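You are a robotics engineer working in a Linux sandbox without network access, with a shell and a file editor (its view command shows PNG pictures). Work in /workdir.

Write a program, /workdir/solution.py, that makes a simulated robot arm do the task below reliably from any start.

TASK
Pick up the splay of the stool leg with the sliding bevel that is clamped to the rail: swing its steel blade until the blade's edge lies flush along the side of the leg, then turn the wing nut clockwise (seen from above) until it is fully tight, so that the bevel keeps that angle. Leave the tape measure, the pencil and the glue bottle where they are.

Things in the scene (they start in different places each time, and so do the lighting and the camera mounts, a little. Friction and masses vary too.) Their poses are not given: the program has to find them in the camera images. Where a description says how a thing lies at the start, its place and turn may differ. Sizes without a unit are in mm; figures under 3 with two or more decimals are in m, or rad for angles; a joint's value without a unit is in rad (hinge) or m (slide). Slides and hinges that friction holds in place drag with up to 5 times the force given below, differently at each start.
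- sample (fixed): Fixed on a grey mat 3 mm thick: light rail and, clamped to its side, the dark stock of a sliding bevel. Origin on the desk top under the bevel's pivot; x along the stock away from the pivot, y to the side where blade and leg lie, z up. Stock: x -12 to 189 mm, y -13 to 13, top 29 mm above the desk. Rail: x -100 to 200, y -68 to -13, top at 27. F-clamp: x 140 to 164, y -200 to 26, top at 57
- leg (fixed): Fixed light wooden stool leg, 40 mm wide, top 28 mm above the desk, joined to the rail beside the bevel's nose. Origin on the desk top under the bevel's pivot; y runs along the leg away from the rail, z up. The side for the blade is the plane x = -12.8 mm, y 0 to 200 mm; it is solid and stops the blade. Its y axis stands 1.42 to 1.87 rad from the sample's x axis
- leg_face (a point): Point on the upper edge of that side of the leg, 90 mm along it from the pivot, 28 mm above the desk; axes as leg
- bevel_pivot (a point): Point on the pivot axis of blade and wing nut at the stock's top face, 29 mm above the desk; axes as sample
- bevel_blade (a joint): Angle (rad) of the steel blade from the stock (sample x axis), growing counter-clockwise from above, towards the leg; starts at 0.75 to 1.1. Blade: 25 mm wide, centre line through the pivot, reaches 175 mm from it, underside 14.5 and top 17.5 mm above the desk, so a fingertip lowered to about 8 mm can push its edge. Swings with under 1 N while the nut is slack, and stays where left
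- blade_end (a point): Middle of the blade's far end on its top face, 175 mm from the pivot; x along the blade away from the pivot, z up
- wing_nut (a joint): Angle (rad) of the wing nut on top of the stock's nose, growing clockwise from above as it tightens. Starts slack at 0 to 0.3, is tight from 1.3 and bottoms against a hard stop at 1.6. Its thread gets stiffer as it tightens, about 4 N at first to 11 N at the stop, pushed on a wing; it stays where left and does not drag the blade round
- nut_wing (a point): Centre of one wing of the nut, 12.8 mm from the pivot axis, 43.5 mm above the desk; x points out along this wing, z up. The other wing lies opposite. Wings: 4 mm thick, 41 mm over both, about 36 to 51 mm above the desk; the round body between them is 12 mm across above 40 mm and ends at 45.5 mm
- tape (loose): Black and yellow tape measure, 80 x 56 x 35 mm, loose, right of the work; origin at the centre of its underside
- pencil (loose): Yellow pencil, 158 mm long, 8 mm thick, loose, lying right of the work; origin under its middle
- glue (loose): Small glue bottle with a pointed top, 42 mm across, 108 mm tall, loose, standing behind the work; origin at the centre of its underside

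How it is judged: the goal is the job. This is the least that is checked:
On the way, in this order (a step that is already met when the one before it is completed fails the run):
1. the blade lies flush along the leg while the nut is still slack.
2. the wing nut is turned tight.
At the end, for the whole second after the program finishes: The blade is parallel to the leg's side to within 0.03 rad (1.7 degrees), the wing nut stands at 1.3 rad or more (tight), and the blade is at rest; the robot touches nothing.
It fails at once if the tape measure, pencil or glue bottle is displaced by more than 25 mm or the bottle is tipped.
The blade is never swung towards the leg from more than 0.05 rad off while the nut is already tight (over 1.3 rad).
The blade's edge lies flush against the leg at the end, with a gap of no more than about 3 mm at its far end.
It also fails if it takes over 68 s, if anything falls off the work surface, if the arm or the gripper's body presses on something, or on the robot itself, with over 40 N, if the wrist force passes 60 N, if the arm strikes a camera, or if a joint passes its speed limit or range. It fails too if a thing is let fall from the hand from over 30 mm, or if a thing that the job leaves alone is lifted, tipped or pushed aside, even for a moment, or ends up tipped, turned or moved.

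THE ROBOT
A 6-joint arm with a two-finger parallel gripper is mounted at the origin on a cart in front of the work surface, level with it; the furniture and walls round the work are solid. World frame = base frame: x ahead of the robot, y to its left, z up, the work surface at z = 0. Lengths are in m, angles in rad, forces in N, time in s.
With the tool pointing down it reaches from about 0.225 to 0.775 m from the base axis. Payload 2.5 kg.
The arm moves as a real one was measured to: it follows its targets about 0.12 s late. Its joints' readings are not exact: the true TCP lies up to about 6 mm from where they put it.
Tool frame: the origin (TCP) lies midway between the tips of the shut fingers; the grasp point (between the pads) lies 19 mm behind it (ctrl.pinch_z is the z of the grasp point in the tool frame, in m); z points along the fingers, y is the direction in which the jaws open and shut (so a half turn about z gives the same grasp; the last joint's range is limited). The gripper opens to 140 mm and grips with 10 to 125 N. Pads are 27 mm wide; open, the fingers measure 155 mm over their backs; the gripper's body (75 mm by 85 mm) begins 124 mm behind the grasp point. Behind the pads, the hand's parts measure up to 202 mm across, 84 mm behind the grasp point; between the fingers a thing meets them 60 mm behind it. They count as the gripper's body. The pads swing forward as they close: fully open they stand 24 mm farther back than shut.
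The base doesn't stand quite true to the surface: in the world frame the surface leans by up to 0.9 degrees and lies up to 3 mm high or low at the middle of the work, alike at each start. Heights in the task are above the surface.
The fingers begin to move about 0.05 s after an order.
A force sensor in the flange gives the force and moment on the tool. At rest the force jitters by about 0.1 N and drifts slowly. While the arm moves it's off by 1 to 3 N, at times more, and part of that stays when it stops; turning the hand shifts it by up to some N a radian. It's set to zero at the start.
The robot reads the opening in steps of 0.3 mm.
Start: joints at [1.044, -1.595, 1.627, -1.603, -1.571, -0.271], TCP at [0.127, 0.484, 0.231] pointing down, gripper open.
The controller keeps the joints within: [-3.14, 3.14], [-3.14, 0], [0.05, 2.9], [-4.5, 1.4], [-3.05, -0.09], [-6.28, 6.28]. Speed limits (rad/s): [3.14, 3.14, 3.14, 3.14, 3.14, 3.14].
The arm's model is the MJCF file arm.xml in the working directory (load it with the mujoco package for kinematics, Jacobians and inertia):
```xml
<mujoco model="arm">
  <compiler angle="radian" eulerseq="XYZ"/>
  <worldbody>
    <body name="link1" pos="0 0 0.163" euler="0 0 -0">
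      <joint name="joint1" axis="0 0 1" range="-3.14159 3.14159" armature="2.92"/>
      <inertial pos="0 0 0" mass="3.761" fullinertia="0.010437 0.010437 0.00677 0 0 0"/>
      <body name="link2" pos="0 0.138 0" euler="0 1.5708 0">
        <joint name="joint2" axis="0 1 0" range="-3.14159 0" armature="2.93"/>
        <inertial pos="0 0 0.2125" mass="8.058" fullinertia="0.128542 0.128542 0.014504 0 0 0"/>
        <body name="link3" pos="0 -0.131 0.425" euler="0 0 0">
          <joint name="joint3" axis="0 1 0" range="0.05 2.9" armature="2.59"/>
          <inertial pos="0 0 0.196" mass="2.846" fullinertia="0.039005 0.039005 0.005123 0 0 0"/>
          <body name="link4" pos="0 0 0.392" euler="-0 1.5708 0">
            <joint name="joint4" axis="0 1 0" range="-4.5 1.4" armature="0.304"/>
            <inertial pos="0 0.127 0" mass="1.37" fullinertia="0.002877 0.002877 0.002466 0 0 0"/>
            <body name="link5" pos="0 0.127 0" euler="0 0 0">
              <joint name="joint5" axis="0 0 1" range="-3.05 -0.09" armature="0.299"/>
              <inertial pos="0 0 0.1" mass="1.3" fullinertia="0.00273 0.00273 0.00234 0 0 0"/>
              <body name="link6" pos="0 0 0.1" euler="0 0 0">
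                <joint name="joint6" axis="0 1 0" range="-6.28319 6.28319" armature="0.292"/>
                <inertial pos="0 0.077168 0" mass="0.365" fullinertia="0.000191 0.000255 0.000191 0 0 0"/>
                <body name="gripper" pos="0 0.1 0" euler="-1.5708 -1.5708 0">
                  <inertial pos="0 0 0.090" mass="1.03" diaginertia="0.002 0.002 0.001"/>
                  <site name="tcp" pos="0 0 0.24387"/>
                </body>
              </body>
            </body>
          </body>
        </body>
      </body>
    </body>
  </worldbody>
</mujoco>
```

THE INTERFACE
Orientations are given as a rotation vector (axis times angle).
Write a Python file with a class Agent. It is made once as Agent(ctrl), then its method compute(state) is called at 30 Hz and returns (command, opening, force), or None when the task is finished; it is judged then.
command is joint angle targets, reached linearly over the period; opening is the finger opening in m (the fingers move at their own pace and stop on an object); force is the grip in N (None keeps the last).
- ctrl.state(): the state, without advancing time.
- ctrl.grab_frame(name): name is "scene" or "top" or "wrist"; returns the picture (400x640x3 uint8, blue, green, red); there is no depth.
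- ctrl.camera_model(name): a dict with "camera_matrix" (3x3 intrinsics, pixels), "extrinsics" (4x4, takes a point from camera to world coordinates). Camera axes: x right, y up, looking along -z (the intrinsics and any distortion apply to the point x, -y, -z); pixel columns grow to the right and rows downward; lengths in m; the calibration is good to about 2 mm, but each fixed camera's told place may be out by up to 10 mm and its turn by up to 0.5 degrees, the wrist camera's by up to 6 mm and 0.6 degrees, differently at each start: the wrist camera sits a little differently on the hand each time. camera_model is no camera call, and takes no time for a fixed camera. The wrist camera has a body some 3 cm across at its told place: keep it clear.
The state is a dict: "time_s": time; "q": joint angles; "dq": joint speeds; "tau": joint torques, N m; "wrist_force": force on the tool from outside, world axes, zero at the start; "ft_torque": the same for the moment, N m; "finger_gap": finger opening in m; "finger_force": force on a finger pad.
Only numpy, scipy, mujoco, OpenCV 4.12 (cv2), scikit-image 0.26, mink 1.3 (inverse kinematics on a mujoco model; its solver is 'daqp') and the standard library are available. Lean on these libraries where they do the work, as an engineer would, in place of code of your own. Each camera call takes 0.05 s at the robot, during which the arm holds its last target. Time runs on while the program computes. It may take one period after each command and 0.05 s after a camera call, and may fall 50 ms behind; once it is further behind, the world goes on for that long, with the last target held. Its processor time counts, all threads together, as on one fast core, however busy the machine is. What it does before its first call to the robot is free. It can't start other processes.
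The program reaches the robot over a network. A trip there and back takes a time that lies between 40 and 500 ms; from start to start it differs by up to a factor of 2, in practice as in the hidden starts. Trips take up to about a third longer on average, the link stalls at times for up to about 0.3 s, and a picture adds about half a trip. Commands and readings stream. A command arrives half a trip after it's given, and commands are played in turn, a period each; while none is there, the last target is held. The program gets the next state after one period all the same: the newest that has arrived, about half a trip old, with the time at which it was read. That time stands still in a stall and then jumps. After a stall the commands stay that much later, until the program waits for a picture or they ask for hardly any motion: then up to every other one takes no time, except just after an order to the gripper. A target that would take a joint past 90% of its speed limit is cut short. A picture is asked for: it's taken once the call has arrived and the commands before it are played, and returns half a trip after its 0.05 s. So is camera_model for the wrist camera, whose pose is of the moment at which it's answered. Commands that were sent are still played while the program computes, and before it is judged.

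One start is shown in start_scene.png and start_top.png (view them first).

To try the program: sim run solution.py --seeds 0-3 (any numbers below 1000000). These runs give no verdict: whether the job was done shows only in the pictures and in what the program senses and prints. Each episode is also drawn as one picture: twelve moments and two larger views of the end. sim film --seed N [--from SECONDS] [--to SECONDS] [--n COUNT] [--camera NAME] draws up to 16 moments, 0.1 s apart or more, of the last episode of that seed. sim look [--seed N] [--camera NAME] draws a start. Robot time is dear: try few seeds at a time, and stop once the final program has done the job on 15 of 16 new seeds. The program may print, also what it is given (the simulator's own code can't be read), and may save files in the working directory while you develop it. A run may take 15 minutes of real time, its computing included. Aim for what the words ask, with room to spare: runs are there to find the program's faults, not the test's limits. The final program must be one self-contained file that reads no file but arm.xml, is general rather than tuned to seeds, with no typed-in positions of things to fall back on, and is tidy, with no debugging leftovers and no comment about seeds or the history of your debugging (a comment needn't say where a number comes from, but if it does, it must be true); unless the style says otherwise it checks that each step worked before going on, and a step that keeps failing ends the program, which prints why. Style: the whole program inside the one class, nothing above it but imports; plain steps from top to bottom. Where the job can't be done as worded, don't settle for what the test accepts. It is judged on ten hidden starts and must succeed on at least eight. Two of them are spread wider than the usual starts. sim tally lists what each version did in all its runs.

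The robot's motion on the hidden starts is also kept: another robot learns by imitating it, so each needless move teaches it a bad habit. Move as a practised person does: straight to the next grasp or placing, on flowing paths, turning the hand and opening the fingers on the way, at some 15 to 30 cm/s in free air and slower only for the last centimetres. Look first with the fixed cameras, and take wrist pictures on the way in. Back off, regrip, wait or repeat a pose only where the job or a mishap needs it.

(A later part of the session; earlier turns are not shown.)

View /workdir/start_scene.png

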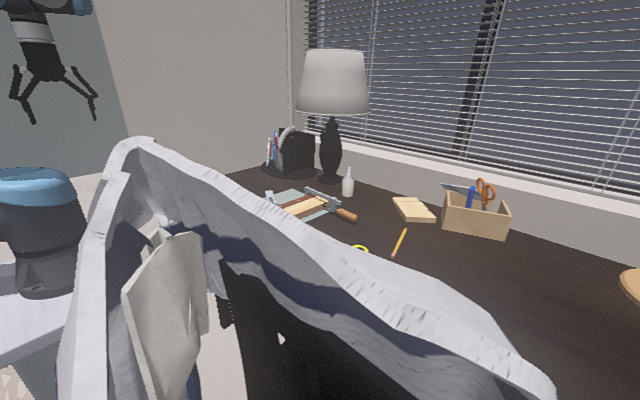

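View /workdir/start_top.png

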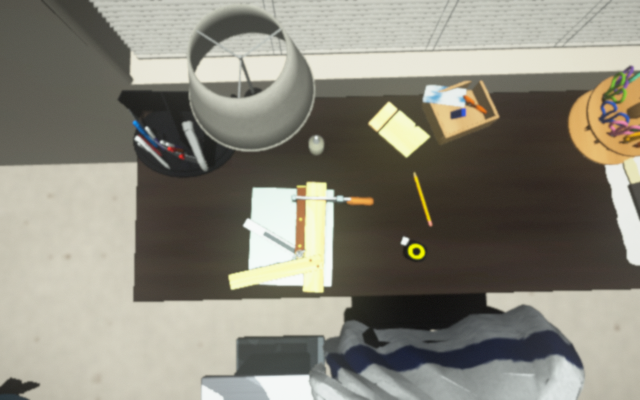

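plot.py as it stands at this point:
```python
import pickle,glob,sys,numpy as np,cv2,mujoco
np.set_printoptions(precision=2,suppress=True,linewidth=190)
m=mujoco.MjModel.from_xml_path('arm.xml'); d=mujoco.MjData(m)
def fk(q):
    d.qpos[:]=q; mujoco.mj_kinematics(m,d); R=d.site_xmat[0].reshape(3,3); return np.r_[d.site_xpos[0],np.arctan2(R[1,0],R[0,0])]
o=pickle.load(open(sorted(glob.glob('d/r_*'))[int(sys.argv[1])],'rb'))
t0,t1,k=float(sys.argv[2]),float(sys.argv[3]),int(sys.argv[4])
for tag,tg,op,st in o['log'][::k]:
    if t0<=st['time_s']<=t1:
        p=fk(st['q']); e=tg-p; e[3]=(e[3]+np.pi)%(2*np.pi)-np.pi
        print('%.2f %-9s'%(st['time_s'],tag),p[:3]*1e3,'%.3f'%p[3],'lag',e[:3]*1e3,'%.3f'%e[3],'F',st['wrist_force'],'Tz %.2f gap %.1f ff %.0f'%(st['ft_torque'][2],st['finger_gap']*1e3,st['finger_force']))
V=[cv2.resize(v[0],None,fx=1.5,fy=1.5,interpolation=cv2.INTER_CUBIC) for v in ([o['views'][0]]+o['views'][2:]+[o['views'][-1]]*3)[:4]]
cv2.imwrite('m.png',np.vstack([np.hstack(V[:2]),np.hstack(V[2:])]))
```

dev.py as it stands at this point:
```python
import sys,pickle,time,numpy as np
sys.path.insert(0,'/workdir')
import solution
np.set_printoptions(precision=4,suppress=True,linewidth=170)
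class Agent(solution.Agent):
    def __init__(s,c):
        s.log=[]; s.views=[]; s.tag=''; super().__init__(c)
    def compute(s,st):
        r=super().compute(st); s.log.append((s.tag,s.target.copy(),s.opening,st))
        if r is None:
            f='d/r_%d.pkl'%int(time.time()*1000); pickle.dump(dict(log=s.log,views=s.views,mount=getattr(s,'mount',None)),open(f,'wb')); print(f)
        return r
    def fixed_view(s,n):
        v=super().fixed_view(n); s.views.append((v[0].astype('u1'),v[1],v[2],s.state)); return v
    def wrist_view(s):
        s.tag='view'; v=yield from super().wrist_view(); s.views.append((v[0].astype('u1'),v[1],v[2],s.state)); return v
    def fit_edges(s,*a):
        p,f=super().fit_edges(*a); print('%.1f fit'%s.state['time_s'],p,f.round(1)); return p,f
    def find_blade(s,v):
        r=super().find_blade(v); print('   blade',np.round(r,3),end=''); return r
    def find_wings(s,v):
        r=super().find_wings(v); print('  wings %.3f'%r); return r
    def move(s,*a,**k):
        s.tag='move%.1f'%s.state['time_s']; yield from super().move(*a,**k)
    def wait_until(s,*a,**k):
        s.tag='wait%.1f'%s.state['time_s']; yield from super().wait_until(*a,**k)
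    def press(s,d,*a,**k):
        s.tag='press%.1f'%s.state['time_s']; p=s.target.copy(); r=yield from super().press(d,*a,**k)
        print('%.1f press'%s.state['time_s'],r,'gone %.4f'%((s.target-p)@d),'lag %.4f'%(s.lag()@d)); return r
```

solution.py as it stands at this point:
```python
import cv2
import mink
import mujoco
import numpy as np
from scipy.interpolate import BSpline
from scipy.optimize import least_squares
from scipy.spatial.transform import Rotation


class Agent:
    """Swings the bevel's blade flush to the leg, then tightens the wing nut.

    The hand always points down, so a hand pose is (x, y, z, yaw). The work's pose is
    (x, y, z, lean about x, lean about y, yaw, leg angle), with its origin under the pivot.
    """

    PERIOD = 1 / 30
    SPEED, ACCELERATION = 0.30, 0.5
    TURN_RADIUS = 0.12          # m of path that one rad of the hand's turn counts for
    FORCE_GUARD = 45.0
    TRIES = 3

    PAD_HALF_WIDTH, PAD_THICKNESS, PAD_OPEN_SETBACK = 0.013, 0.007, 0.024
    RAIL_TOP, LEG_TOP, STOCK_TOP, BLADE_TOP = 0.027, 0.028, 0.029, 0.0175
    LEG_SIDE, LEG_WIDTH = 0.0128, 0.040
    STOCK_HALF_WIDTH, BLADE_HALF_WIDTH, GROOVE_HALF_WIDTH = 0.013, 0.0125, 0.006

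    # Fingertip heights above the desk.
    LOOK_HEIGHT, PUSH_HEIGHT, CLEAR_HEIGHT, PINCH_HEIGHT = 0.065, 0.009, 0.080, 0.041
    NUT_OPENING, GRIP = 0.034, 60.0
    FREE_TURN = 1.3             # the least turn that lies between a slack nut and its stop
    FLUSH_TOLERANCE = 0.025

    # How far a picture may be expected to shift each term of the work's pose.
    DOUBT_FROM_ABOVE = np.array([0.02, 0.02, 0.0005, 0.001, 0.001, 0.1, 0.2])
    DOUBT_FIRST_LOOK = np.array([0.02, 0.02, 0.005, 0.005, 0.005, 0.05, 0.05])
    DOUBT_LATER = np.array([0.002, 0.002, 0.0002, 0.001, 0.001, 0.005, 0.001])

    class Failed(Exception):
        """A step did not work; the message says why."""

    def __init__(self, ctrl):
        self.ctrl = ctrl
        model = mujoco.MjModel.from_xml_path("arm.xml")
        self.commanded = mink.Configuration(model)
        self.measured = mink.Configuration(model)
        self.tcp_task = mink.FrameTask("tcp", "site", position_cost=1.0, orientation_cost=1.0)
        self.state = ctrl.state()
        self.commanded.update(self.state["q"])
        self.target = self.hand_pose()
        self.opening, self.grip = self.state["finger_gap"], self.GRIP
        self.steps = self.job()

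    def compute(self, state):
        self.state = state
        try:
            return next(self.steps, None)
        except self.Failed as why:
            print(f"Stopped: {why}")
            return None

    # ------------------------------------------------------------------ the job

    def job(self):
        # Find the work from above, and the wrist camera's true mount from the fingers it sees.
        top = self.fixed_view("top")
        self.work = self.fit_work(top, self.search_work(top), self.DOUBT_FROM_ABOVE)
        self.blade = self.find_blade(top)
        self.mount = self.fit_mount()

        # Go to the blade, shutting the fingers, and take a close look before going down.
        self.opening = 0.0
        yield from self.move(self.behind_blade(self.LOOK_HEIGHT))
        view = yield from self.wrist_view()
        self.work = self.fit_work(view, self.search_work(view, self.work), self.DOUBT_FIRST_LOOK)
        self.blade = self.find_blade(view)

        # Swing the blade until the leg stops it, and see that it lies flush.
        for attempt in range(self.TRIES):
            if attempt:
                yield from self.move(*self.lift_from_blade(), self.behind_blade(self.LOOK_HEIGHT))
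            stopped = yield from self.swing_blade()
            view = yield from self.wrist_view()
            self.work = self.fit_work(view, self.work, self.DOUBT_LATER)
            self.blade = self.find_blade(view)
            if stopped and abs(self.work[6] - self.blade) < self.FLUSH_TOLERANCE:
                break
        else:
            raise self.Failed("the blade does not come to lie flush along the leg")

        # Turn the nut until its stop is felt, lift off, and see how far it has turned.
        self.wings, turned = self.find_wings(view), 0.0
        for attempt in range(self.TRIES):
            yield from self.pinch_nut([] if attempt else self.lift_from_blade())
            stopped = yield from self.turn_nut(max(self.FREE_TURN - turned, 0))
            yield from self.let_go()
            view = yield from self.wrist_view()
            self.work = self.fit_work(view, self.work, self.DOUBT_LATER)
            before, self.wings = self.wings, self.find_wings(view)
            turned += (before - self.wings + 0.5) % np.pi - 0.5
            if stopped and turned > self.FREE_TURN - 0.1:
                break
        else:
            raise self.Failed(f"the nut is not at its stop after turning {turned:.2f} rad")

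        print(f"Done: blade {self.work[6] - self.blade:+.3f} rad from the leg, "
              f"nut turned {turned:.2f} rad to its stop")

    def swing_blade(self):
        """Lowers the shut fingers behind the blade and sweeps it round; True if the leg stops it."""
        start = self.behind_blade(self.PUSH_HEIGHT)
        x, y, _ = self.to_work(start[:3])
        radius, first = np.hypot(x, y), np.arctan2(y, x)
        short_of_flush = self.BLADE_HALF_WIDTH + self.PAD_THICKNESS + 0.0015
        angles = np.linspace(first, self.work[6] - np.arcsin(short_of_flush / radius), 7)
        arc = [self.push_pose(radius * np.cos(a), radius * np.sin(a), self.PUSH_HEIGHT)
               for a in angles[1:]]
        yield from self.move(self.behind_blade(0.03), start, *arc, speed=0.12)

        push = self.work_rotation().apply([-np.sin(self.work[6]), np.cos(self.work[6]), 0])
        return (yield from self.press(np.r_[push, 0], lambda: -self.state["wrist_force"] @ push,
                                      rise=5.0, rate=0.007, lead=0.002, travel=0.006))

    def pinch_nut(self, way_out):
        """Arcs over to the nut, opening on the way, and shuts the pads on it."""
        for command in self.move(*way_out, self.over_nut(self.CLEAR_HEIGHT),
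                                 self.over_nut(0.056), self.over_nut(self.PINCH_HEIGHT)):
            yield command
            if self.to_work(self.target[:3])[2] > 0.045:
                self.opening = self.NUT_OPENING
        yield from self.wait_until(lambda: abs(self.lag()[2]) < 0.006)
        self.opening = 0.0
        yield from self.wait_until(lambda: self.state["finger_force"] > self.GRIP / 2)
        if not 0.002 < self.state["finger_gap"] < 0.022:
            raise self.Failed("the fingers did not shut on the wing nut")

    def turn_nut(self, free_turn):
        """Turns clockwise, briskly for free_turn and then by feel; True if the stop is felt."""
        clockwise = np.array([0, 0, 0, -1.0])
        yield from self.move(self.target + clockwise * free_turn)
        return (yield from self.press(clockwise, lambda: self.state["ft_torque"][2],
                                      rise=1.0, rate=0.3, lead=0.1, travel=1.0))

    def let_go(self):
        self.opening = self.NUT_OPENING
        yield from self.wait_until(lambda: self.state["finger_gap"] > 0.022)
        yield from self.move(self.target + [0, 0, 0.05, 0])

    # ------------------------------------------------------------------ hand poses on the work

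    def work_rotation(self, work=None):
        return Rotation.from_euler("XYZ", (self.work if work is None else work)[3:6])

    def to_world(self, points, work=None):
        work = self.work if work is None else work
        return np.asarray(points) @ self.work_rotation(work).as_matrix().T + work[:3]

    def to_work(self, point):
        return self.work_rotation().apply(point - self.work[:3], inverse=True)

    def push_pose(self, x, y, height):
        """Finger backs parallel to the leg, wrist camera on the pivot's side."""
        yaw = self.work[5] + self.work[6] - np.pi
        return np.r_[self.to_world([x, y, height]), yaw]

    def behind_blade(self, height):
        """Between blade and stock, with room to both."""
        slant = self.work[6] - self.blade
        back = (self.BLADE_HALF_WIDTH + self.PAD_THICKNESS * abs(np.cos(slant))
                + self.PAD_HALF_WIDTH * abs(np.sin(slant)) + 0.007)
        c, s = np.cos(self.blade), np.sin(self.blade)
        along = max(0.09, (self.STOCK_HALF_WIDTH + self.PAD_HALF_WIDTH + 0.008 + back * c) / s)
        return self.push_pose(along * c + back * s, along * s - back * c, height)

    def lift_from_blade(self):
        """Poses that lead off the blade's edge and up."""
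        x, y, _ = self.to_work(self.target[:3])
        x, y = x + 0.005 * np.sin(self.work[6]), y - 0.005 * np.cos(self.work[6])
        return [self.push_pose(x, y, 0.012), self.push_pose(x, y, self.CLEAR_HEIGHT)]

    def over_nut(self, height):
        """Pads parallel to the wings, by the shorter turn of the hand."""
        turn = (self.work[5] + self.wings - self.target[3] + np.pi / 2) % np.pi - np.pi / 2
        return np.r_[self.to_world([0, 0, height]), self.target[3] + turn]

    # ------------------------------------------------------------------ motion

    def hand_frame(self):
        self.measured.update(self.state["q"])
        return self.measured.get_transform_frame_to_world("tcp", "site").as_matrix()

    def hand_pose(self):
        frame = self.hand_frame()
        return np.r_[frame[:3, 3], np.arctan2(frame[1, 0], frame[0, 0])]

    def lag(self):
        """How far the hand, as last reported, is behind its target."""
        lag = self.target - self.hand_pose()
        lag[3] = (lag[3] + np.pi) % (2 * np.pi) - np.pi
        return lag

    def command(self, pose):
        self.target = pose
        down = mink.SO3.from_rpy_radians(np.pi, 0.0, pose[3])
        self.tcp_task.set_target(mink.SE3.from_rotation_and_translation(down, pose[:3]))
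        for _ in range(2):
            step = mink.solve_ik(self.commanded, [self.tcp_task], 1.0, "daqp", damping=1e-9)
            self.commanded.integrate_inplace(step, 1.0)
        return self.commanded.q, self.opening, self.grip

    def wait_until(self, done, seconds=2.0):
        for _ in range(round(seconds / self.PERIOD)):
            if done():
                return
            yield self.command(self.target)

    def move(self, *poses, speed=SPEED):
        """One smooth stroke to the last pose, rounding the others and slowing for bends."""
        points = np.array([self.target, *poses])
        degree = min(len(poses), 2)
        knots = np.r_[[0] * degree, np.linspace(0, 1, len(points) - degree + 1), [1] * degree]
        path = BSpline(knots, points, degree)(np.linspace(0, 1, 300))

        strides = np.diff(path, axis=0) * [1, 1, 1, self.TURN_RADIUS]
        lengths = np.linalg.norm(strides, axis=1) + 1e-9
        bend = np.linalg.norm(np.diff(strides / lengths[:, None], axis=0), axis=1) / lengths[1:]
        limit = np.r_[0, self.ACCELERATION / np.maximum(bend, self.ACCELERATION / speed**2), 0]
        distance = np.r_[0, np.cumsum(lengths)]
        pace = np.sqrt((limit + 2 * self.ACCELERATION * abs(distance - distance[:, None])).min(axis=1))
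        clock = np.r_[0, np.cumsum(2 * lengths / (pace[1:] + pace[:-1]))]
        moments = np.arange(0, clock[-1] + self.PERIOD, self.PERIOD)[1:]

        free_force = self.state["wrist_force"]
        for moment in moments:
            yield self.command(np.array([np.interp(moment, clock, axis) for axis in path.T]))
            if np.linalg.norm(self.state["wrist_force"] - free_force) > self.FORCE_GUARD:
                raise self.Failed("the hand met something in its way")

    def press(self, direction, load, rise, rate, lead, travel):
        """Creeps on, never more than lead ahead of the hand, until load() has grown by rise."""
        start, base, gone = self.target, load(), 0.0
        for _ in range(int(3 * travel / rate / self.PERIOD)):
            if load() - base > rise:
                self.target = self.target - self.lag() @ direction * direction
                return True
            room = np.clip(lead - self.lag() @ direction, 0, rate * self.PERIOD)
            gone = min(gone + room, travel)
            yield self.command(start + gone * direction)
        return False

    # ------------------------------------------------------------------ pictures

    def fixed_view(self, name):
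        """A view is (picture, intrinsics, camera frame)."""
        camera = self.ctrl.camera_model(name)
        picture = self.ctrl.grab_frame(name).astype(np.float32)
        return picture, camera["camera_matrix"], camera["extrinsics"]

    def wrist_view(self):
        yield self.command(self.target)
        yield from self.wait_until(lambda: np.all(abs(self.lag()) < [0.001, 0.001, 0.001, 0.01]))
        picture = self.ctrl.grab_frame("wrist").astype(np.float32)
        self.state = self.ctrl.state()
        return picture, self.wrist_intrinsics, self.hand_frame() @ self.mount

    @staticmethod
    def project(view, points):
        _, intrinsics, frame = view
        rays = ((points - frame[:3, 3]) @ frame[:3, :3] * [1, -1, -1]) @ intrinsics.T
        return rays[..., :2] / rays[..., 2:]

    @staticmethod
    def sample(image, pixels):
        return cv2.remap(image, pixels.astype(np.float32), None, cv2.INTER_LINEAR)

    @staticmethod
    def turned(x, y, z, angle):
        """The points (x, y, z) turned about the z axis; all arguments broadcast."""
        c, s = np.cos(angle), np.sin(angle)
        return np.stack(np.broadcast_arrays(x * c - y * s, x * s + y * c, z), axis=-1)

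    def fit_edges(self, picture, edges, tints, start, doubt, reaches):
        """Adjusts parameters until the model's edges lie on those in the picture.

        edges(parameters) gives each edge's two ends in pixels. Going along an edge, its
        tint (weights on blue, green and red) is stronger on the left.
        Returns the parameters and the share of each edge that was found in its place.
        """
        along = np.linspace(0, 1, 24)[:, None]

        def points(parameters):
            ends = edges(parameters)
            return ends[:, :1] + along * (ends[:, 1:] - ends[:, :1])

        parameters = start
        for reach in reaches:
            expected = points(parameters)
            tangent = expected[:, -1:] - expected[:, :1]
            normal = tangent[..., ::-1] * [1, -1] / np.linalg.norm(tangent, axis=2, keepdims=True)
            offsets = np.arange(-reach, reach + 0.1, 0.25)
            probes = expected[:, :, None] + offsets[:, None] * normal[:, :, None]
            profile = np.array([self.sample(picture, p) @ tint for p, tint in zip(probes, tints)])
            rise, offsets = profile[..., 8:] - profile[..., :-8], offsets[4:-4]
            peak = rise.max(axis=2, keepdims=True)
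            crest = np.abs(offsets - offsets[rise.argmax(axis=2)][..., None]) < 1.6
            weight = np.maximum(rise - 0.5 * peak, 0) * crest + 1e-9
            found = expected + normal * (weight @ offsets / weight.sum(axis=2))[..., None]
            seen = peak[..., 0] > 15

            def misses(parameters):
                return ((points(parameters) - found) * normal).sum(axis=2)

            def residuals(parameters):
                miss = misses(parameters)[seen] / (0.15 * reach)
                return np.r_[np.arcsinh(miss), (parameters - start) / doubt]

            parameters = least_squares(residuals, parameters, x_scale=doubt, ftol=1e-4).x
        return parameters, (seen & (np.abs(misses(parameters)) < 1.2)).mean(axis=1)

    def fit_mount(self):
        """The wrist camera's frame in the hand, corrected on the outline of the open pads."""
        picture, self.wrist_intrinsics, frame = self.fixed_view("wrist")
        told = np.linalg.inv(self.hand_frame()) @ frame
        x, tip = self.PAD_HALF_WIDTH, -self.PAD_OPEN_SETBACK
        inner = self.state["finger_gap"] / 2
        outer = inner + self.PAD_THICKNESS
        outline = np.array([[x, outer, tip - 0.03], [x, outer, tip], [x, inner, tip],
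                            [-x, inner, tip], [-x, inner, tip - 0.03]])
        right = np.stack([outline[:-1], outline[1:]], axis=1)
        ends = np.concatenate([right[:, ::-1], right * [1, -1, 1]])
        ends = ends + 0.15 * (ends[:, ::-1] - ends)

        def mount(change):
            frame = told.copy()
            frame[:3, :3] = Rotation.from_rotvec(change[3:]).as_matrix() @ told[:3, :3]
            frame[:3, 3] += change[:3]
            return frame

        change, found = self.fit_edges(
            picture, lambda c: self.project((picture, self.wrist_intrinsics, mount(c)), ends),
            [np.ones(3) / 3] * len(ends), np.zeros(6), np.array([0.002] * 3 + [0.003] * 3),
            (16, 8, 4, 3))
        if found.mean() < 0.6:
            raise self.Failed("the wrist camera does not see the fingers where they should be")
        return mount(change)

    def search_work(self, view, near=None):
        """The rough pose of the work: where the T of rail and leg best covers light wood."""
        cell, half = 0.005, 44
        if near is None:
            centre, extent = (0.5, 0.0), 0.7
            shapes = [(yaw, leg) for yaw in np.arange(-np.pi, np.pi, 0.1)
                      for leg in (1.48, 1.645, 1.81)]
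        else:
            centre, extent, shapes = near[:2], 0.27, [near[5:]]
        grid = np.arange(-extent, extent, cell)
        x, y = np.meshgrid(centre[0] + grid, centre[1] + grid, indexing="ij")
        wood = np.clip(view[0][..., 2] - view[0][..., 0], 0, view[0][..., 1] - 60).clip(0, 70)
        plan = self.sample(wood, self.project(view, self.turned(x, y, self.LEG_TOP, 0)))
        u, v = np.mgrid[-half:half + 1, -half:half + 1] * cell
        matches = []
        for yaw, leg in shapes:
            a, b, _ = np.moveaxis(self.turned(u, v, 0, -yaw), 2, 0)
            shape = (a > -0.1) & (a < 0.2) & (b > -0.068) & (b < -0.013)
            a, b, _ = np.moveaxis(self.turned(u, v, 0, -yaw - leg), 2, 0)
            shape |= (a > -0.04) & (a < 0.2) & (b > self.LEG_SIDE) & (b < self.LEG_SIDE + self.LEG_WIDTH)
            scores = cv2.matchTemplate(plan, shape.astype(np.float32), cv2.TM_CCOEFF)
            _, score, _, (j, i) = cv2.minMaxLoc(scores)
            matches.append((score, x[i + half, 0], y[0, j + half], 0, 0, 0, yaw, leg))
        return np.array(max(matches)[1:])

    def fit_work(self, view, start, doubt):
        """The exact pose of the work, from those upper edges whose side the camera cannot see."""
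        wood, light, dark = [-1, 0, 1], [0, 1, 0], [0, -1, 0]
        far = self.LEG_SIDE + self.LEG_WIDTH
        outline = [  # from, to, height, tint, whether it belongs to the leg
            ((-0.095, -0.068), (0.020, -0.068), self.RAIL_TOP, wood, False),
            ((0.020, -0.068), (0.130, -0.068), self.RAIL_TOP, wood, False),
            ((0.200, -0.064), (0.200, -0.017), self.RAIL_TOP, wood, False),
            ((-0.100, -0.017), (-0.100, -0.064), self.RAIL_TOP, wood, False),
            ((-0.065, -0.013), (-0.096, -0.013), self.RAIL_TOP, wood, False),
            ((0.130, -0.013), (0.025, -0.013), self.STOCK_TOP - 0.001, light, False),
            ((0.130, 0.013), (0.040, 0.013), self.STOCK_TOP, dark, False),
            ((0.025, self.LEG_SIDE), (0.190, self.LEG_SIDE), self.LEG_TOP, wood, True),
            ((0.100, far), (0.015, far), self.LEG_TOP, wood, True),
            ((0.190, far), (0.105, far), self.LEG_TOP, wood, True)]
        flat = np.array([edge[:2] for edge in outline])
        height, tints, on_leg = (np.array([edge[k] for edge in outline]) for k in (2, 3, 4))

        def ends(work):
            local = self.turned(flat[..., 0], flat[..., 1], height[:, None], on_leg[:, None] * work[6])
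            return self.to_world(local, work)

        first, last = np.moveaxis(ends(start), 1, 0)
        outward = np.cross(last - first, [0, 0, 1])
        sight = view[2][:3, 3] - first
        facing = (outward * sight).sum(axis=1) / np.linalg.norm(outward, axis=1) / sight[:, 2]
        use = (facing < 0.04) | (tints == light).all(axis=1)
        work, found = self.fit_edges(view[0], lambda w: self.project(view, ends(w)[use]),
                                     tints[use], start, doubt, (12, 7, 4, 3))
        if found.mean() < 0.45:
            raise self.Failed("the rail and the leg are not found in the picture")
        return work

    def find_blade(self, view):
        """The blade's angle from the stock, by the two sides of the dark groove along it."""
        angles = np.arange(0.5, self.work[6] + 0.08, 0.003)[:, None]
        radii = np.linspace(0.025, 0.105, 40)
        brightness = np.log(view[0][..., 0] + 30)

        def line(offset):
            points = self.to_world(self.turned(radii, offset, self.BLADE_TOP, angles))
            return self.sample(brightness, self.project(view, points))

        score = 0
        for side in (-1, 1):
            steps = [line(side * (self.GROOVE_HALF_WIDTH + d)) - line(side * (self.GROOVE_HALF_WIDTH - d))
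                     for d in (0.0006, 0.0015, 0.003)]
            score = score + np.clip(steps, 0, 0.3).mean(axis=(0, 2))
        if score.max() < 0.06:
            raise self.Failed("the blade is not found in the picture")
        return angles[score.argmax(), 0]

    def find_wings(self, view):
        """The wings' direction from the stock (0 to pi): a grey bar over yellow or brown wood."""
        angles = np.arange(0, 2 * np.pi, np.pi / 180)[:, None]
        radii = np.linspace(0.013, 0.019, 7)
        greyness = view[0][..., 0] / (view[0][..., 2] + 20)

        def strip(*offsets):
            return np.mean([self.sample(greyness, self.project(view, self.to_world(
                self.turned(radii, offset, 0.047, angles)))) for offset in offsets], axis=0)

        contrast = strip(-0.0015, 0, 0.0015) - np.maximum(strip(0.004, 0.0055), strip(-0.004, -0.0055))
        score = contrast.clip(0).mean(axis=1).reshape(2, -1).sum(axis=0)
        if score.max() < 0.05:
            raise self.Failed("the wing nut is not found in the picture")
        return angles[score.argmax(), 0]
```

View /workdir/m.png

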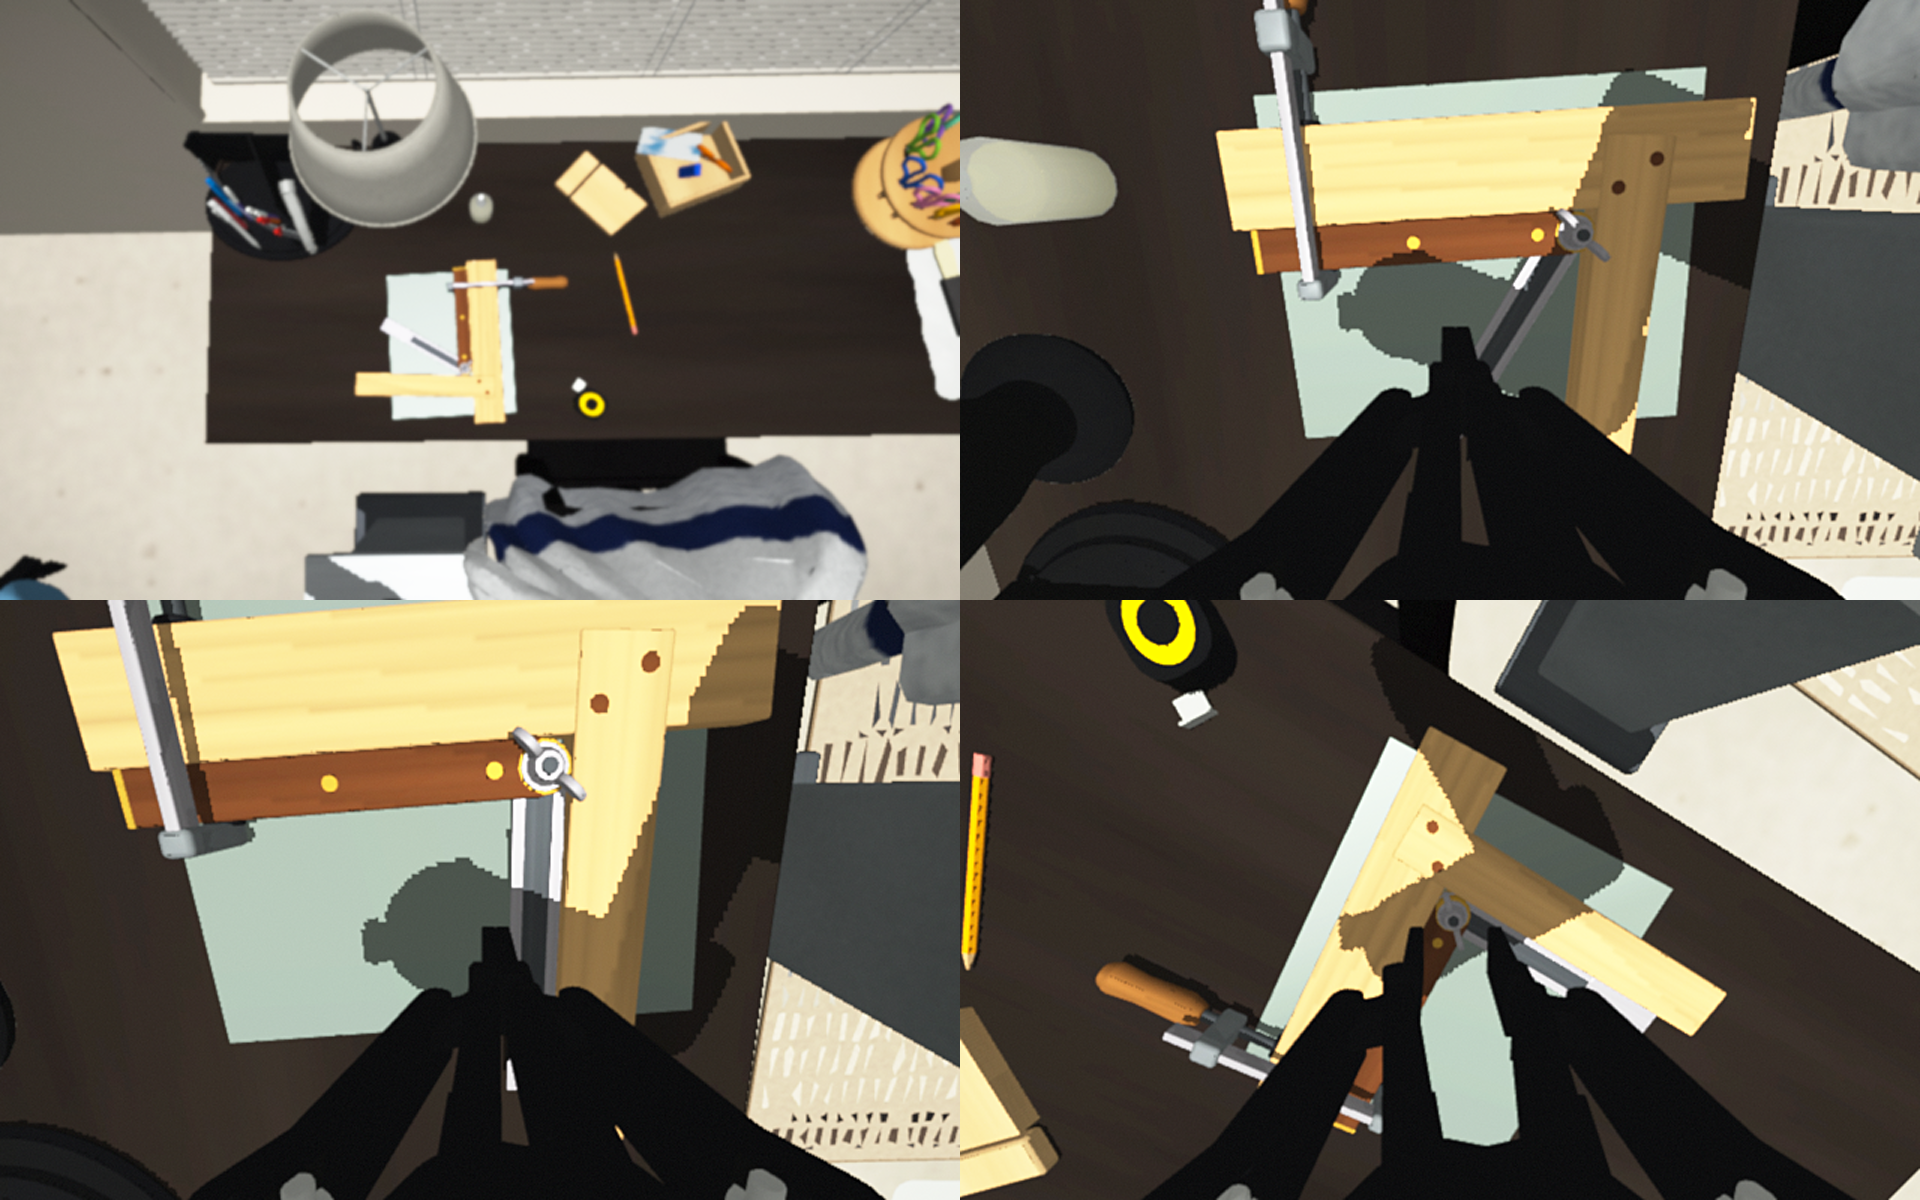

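```bash
cd /workdir; python - <<'E'
s=open('solution.py').read()
s=s.replace('''            yield from self.pinch_nut([] if attempt else self.lift_from_blade())
            stopped = yield from self.turn_nut(max(self.FREE_TURN - turned, 0))
''','''            pinched = yield from self.pinch_nut([] if attempt else self.lift_from_blade())
            stopped = pinched and (yield from self.turn_nut(self.FREE_TURN - turned))
''').replace("turned > self.FREE_TURN - 0.1","turned > self.LEAST_TURN")
a=s.index("        push = self.work_rotation()"); b=s.index("    # ------------------------------------------------------------------ hand poses on the work")
s=s[:a]+'''        # Creep the last millimetres, never far ahead of the hand, until the force rises.
        push = self.work_rotation().apply([-np.sin(self.work[6]), np.cos(self.work[6]), 0])
        free_force, crept = self.state["wrist_force"], 0.0
        for _ in range(round(3.0 / self.PERIOD)):
            lead = self.lag()[:3] @ push
            if (free_force - self.state["wrist_force"]) @ push > self.STOP_FORCE:
                yield self.command(self.target - np.r_[lead * push, 0])
                return True
            step = np.clip(min(0.002 - lead, 0.007 - crept), 0, 0.007 * self.PERIOD)
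            crept += step
            yield self.command(self.target + np.r_[step * push, 0])
        return False

    def pinch_nut(self, way_out):
        """Arcs over to the nut, opening on the way, and shuts the pads; True if they hold it."""
        for command in self.move(*way_out, self.over_nut(self.CLEAR_HEIGHT),
                                 self.over_nut(0.056), self.over_nut(self.PINCH_HEIGHT)):
            yield command
            if self.to_work(self.target[:3])[2] > 0.045:
                self.opening = self.NUT_OPENING
        yield from self.wait_until(lambda: abs(self.lag()[2]) < 0.006)
        self.opening = 0.0
        return (yield from self.wait_until(lambda: self.state["finger_force"] > self.GRIP / 2))

    def turn_nut(self, free_turn):
        """Turns clockwise, briskly for free_turn and then by feel; True if the stop is felt.

        The target gives way to wherever the nut pulls the hand, so it stays on the nut's axis.
        """
        free_torque, gone, rate = self.state["ft_torque"][2], 0.0, 0.0
        for _ in range(round(7.0 / self.PERIOD)):
            lag = self.lag()
            if self.state["ft_torque"][2] - free_torque > self.STOP_TORQUE:
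                self.target = self.target - lag
                return True
            if gone > free_turn + 1.2:
                break
            rate = min(rate + 4 * self.PERIOD, np.clip(3 * (free_turn - gone) + 0.4, 0.4, 1.3))
            late = gone > free_turn and lag[3] < -0.16
            step = 0.0 if late else rate * self.PERIOD
            gone += step
            yield self.command(self.target - np.r_[0.2 * lag[:3], step])
        return False

    def let_go(self):
        self.opening = self.NUT_OPENING
        yield from self.wait_until(lambda: self.state["finger_gap"] > 0.018)
        yield from self.move(self.target + [0, 0, 0.05, 0])

'''+s[b:]
a=s.index("    def press(self"); b=s.index("    # ------------------------------------------------------------------ pictures")
s=s[:a]+s[b:]
s=s.replace('''            if done():
                return
            yield self.command(self.target)
''','''            if done():
                return True
            yield self.command(self.target)
        return False
''')
s=s.replace('''        yield self.command(self.target)
        yield from self.wait_until(lambda: np.all''','''        yield from self.wait_until(lambda: np.all''')
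s=s.replace('''    FREE_TURN = 1.3             # the least turn that lies between a slack nut and its stop
''','''    FREE_TURN = 1.3             # from the tightest slack nut to its stop
    LEAST_TURN = 1.0            # from the tightest slack nut to tight
    STOP_FORCE, STOP_TORQUE = 6.0, 1.1      # above the stiffest drag of blade and thread
''')
s=s.replace("None, cv2.INTER_LINEAR)","None, cv2.INTER_LINEAR,\n                         borderMode=cv2.BORDER_REPLICATE)")
s=s.replace("found.mean() < 0.45","found.mean() < 0.35")
open('solution.py','w').write(s)
s=open('dev.py').read()
s=s[:s.index("    def press(")]+'''    def swing_blade(s):
        r=yield from super().swing_blade(); x,y,z=s.to_work(s.hand_pose()[:3]); a=s.work[6]
        print('\\n%.1f swing'%s.state['time_s'],r,'off leg line %.1f z %.1f'%(1e3*(x*np.sin(a)-y*np.cos(a)),z*1e3)); return r
    def turn_nut(s,f):
        s.tag='turn'; p=s.target.copy(); n=len(s.log); r=yield from super().turn_nut(f); L=s.log[n:]
        h=s.hand_pose(); 
        print('%.1f turn'%s.state['time_s'],r,'hand turned %.2f'%(p[3]-s.target[3]),'shift',((h-p)[:3]*1e3).round(1),'Tz@1s %.2f'%L[min(36,len(L)-1)][3]['ft_torque'][2],'Fmax %.0f'%max(np.linalg.norm(l[3]['wrist_force']) for l in L),'gap',s.state['finger_gap']); return r
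'''
s=s.replace("yield from super().wait_until(*a,**k)","return (yield from super().wait_until(*a,**k))")
open('dev.py','w').write(s)
E
sim run dev.py --seeds 4-6; python plot.py -1 8.3 30 3
```

```text
seed 4: ran (13.91 s, 0.23 s of it while the program computed)
  peaks (forces smoothed over 0.04 s; joint_speed as a share of its limit): {'wrist_N': 19.08, 'joint_speed': 0.52}
  printed:
    0.0 fit [ 0.5168 -0.0952  0.0006 -0.0001 -0.0003 -0.2192  1.5054] [1. 1. 1. 1. 1. 1. 1. 1. 1. 1.]
       blade 1.0580.0 fit [-0.0008  0.0005 -0.0011 -0.0033 -0.0007  0.0042] [1. 1. 1. 1. 1. 1. 1. 1.]
    4.4 fit [ 0.5263 -0.1006  0.0003  0.0059 -0.0019 -0.2097  1.5006] [1.  1.  1.  1.  1.  1.  1.  1.  0.5]
       blade 1.064
    6.5 swing True off leg line 18.7 z 9.2
    6.7 fit [ 0.5269 -0.1005 -0.      0.0065 -0.0021 -0.2104  1.5004] [0.2 1.  1.  1.  1.  1.  1.  0.3]
       blade 1.517  wings 2.217
    11.3 turn True hand turned 1.73 shift [-2.8 -0.3  0.3] Tz@1s 0.06 Fmax 27 gap 0.00583
    12.6 fit [ 0.5253 -0.1004 -0.0003  0.0064 -0.0025 -0.2076  1.5013] [1.  1.  0.  1.  1.  0.  0.4 1. ]
      wings 0.716
    Done: blade -0.016 rad from the leg, nut turned 1.50 rad to its stop
    d/r_1799221035297.pkl
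seed 5: ran (13.76 s, 0.25 s of it while the program computed)
  peaks (forces smoothed over 0.04 s; joint_speed as a share of its limit): {'wrist_N': 26.33, 'joint_speed': 0.44}
  printed:
    0.0 fit [ 0.4721 -0.1455  0.0006 -0.0001 -0.0003 -0.1173  1.4499] [1. 1. 1. 1. 1. 1. 1. 1. 1. 1.]
       blade 0.7640.0 fit [-0.0036 -0.0009  0.0013  0.0005 -0.0022 -0.0045] [1. 1. 1. 1. 1. 1. 1. 1.]
    4.4 fit [ 0.4741 -0.1495  0.0003  0.0022  0.008  -0.1105  1.4461] [1.  1.  1.  1.  1.  1.  1.  1.  0.5]
       blade 0.785
    6.7 swing True off leg line 18.6 z 9.2
    6.8 fit [ 0.4749 -0.1494  0.0002  0.0027  0.0066 -0.1079  1.4463] [0.  0.8 1.  1.  1.  1.  1.  0.2]
       blade 1.469  wings 1.972
    11.1 turn True hand turned 1.49 shift [-3.5 -0.4  0.2] Tz@1s -0.03 Fmax 36 gap 0.005565
    12.4 fit [ 0.4726 -0.1492 -0.0001  0.0026  0.0063 -0.1071  1.4463] [1.  1.  0.  1.  1.  0.  0.4 0.6 1.  1. ]
      wings 0.698
    Done: blade -0.023 rad from the leg, nut turned 1.27 rad to its stop
    d/r_1799221033223.pkl
seed 6: ran (14.98 s, 0.28 s of it while the program computed)
  peaks (forces smoothed over 0.04 s; joint_speed as a share of its limit): {'wrist_N': 14.75, 'joint_speed': 0.53}
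  printed:
    0.0 fit [ 0.5058 -0.2165  0.0007 -0.0001 -0.0004 -0.0566  1.5709] [1.  1.  0.  1.  1.  1.  0.7 1.  1. ]
       blade 0.9650.0 fit [ 0.0007 -0.0005  0.0076 -0.0005  0.0002  0.0045] [1. 1. 1. 1. 1. 1. 1. 1.]
    4.8 fit [ 0.5086 -0.2152  0.0011 -0.0019  0.0036 -0.0666  1.5729] [1.  1.  1.  1.  1.  1.  1.  1.  0.5]
       blade 1.004
    7.0 swing True off leg line 18.5 z 9.2
    7.1 fit [ 0.509  -0.2153  0.0013 -0.002   0.0024 -0.0655  1.5727] [0.  0.  1.  1.  1.  1.  1.  0.3]
       blade 1.592  wings 2.321
    12.2 turn True hand turned 1.84 shift [-3.1 -0.9  0.4] Tz@1s 0.28 Fmax 22 gap 0.005565
    13.7 fit [ 0.5072 -0.2155  0.0011 -0.0019  0.0022 -0.0641  1.5726] [1.  1.  0.  1.  1.  0.  0.4 1. ]
      wings 0.733
    Done: blade -0.019 rad from the leg, nut turned 1.59 rad to its stop
    d/r_1799221038428.pkl
seed 4 drawn, picture: /workdir/pics/film_7_4.png
seed 5 drawn, picture: /workdir/pics/film_7_5.png
seed 6 drawn, picture: /workdir/pics/film_7_6.png
3 run
8.30 move7.1   [ 520.91 -179.08   80.76] -1.181 lag [ -9.42 -28.88  -3.92] 0.237 F [-1.13 -6.21 -0.94] Tz 0.19 gap 33.9 ff 0
8.40 move7.1   [ 516.29 -193.34   79.76] -1.065 lag [ -6.63 -20.35  -6.65] 0.168 F [-0.46 -5.14 -0.03] Tz 0.19 gap 33.9 ff 0
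8.51 move7.1   [ 512.55 -204.98   77.43] -0.971 lag [ -3.35 -10.14  -8.82] 0.085 F [-0.3  -5.08  0.28] Tz 0.18 gap 33.9 ff 0
8.61 move7.1   [ 510.36 -211.74   74.06] -0.916 lag [ -1.18  -3.4  -13.57] 0.030 F [-0.38 -5.47 -0.08] Tz 0.17 gap 33.9 ff 0
8.71 move7.1   [ 509.43 -214.47   69.59] -0.893 lag [ -0.28  -0.69 -19.8 ] 0.007 F [ 0.24 -5.39  1.91] Tz 0.18 gap 33.9 ff 0
8.81 move7.1   [ 509.37 -215.15   62.41] -0.887 lag [ -0.24  -0.03 -18.79] 0.002 F [ 0.06 -5.39  0.64] Tz 0.18 gap 33.9 ff 0
8.91 move7.1   [ 509.18 -215.16   52.74] -0.886 lag [ -0.05  -0.02 -10.48] 0.000 F [-0.16 -5.31 -0.11] Tz 0.19 gap 33.9 ff 0
9.01 wait9.0   [ 509.02 -215.09   45.67] -0.886 lag [ 0.12 -0.09 -3.41] 0.000 F [ 0.61 -4.77  0.26] Tz 0.18 gap 33.9 ff 0
9.11 wait9.0   [ 509.01 -215.1    42.86] -0.886 lag [ 0.12 -0.08 -0.61] 0.000 F [ 0.12 -5.05 -0.31] Tz 0.19 gap 33.9 ff 0
9.21 wait9.0   [ 508.95 -215.27   42.32] -0.886 lag [ 0.19  0.09 -0.07] 0.000 F [-11.2  -13.45   3.35] Tz 0.22 gap 11.9 ff 8
9.31 turn      [ 508.17 -216.03   42.48] -0.886 lag [ 0.49  0.43 -0.13] -0.026 F [-10.8   -8.88   9.52] Tz 0.21 gap 5.6 ff 60
9.41 turn      [ 508.12 -216.07   42.49] -0.888 lag [ 0.29  0.25 -0.07] -0.091 F [-9.48 -8.31  8.85] Tz 0.21 gap 5.6 ff 60
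9.51 turn      [ 508.   -216.16   42.52] -0.910 lag [ 0.22  0.19 -0.06] -0.176 F [-7.91 -7.36  6.42] Tz 0.27 gap 5.6 ff 59
9.61 turn      [ 507.89 -216.24   42.54] -0.967 lag [ 0.19  0.15 -0.04] -0.249 F [-6.3  -6.98  5.74] Tz 0.28 gap 5.6 ff 59
9.71 turn      [ 507.77 -216.32   42.56] -1.062 lag [ 0.17  0.13 -0.03] -0.284 F [-6.28 -6.06  4.1 ] Tz 0.28 gap 5.6 ff 59
9.81 turn      [ 507.64 -216.39   42.56] -1.183 lag [ 0.17  0.11 -0.02] -0.293 F [-5.42 -6.59  4.59] Tz 0.28 gap 5.6 ff 59
9.89 turn      [ 507.53 -216.44   42.57] -1.289 lag [ 0.16  0.09 -0.02] -0.317 F [-6.25 -5.72  3.62] Tz 0.29 gap 5.6 ff 59
10.00 turn      [ 507.4  -216.5    42.57] -1.423 lag [ 0.17  0.08 -0.01] -0.313 F [-6.61 -5.95  3.37] Tz 0.29 gap 5.6 ff 59
10.11 turn      [ 507.25 -216.53   42.57] -1.560 lag [ 0.18  0.07 -0.01] -0.306 F [-7.   -5.61  4.44] Tz 0.30 gap 5.6 ff 59
10.21 turn      [ 507.12 -216.55   42.57] -1.689 lag [ 0.18  0.04 -0.  ] -0.298 F [-7.54 -6.15  4.41] Tz 0.31 gap 5.6 ff 59
10.31 turn      [ 506.98 -216.55   42.56] -1.819 lag [0.18 0.02 0.  ] -0.258 F [-8.   -5.44  4.75] Tz 0.31 gap 5.6 ff 59
10.41 turn      [ 506.85 -216.54   42.56] -1.942 lag [0.18 0.01 0.  ] -0.201 F [-9.23 -4.39  4.24] Tz 0.30 gap 5.6 ff 59
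10.48 turn      [ 506.76 -216.53   42.56] -2.019 lag [ 0.14 -0.01  0.  ] -0.172 F [-8.11 -3.01  4.73] Tz 0.28 gap 5.6 ff 59
10.60 turn      [ 506.65 -216.5    42.56] -2.110 lag [ 0.17 -0.03 -0.  ] -0.093 F [-8.11 -3.81  4.53] Tz 0.29 gap 5.6 ff 59
10.70 turn      [ 506.6  -216.48   42.56] -2.149 lag [ 0.11 -0.02 -0.  ] -0.094 F [-7.98 -3.72  4.57] Tz 0.31 gap 5.6 ff 59
10.81 turn      [ 506.55 -216.46   42.57] -2.180 lag [ 0.09 -0.02 -0.  ] -0.104 F [-7.51 -3.56  3.52] Tz 0.28 gap 5.6 ff 59
10.91 turn      [ 506.49 -216.44   42.57] -2.212 lag [ 0.08 -0.02 -0.01] -0.112 F [-7.36 -3.83  3.82] Tz 0.30 gap 5.6 ff 59
10.99 turn      [ 506.45 -216.42   42.57] -2.243 lag [ 0.07 -0.03 -0.  ] -0.121 F [-6.81 -3.19  3.3 ] Tz 0.29 gap 5.6 ff 59
11.11 turn      [ 506.39 -216.39   42.57] -2.289 lag [ 0.07 -0.04 -0.  ] -0.114 F [-6.52 -3.31  3.63] Tz 0.29 gap 5.6 ff 59
11.21 turn      [ 506.35 -216.36   42.57] -2.329 lag [ 0.07 -0.03  0.  ] -0.115 F [-5.72 -3.34  3.12] Tz 0.27 gap 5.6 ff 59
11.31 turn      [ 506.31 -216.34   42.58] -2.369 lag [ 0.06 -0.03 -0.  ] -0.115 F [-5.86 -3.1   2.56] Tz 0.29 gap 5.6 ff 59
11.41 turn      [ 506.27 -216.31   42.58] -2.409 lag [ 0.06 -0.04 -0.  ] -0.115 F [-6.29 -2.91  2.84] Tz 0.26 gap 5.6 ff 59
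11.51 turn      [ 506.23 -216.27   42.57] -2.449 lag [ 0.05 -0.04  0.  ] -0.115 F [-5.98 -2.91  2.95] Tz 0.27 gap 5.6 ff 59
11.60 turn      [ 506.21 -216.24   42.58] -2.486 lag [ 0.05 -0.04 -0.  ] -0.118 F [-6.09 -2.94  2.43] Tz 0.27 gap 5.6 ff 58
11.71 turn      [ 506.17 -216.2    42.59] -2.529 lag [ 0.05 -0.05 -0.  ] -0.115 F [-5.28 -2.58  3.21] Tz 0.35 gap 5.6 ff 58
11.81 turn      [ 506.14 -216.17   42.59] -2.569 lag [ 0.04 -0.05 -0.  ] -0.115 F [-6.02 -2.7   3.34] Tz 0.47 gap 5.6 ff 58
11.91 turn      [ 506.12 -216.13   42.61] -2.609 lag [ 0.03 -0.05 -0.02] -0.115 F [-6.03 -2.52  2.97] Tz 0.54 gap 5.6 ff 58
12.01 turn      [ 506.1  -216.09   42.62] -2.649 lag [ 0.03 -0.05 -0.02] -0.115 F [-6.56 -2.36  3.32] Tz 0.61 gap 5.6 ff 58
12.11 turn      [ 506.08 -216.07   42.65] -2.689 lag [ 0.02 -0.04 -0.03] -0.115 F [-6.5  -2.58  3.2 ] Tz 0.91 gap 5.6 ff 62
12.21 wait12.2  [ 506.07 -216.05   42.68] -2.728 lag [0. 0. 0.] 0.000 F [-6.17 -2.43  3.85] Tz 1.40 gap 5.6 ff 70
12.22 wait12.2  [ 506.07 -216.04   42.69] -2.735 lag [-0.   -0.01 -0.01] 0.007 F [-6.31 -2.55  3.71] Tz 1.49 gap 5.6 ff 72
12.41 wait12.2  [ 506.05 -215.98   42.74] -2.806 lag [ 0.02 -0.07 -0.06] 0.078 F [-6.64 -2.77  3.83] Tz 2.54 gap 5.6 ff 95
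12.50 wait12.2  [ 506.07 -215.89   42.6 ] -2.795 lag [-0.   -0.16  0.08] 0.067 F [ 5.47 -0.68 -8.62] Tz 0.76 gap 11.7 ff 21
12.61 move12.5  [ 506.08 -216.02   42.65] -2.743 lag [-0.02 -0.03  2.53] 0.015 F [-3.6  -4.02  0.15] Tz 0.09 gap 33.7 ff 0
12.71 move12.5  [ 506.07 -216.04   42.67] -2.732 lag [-0.   -0.01 10.  ] 0.003 F [-4.17 -3.61 -0.06] Tz 0.10 gap 33.9 ff 0
12.81 move12.5  [ 506.06 -216.05   42.7 ] -2.729 lag [ 0.   -0.01 22.48] 0.001 F [-4.02 -3.52 -0.31] Tz 0.11 gap 33.9 ff 0
12.91 move12.5  [ 505.96 -215.98   43.89] -2.728 lag [ 0.11 -0.08 35.27] 0.000 F [-4.11 -3.47 -0.77] Tz 0.11 gap 33.9 ff 0
13.00 move12.5  [ 505.91 -215.95   48.35] -2.728 lag [ 0.16 -0.11 39.94] 0.000 F [-4.62 -3.74 -0.87] Tz 0.12 gap 33.9 ff 0
13.10 move12.5  [ 505.93 -215.96   57.81] -2.728 lag [ 0.14 -0.09 34.59] 0.000 F [-4.26 -3.81 -0.46] Tz 0.12 gap 33.9 ff 0
13.21 wait13.2  [ 506.12 -216.1    72.06] -2.728 lag [-0.05  0.05 20.61] 0.000 F [-3.36 -3.12 -0.18] Tz 0.11 gap 33.9 ff 0
13.31 wait13.2  [ 506.25 -216.18   83.29] -2.728 lag [-0.18  0.13  9.39] -0.000 F [-3.97 -4.4   0.03] Tz 0.11 gap 33.9 ff 0
13.41 wait13.2  [ 506.26 -216.18   89.98] -2.728 lag [-0.19  0.13  2.7 ] -0.000 F [-4.59 -3.64  0.36] Tz 0.11 gap 33.9 ff 0
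```

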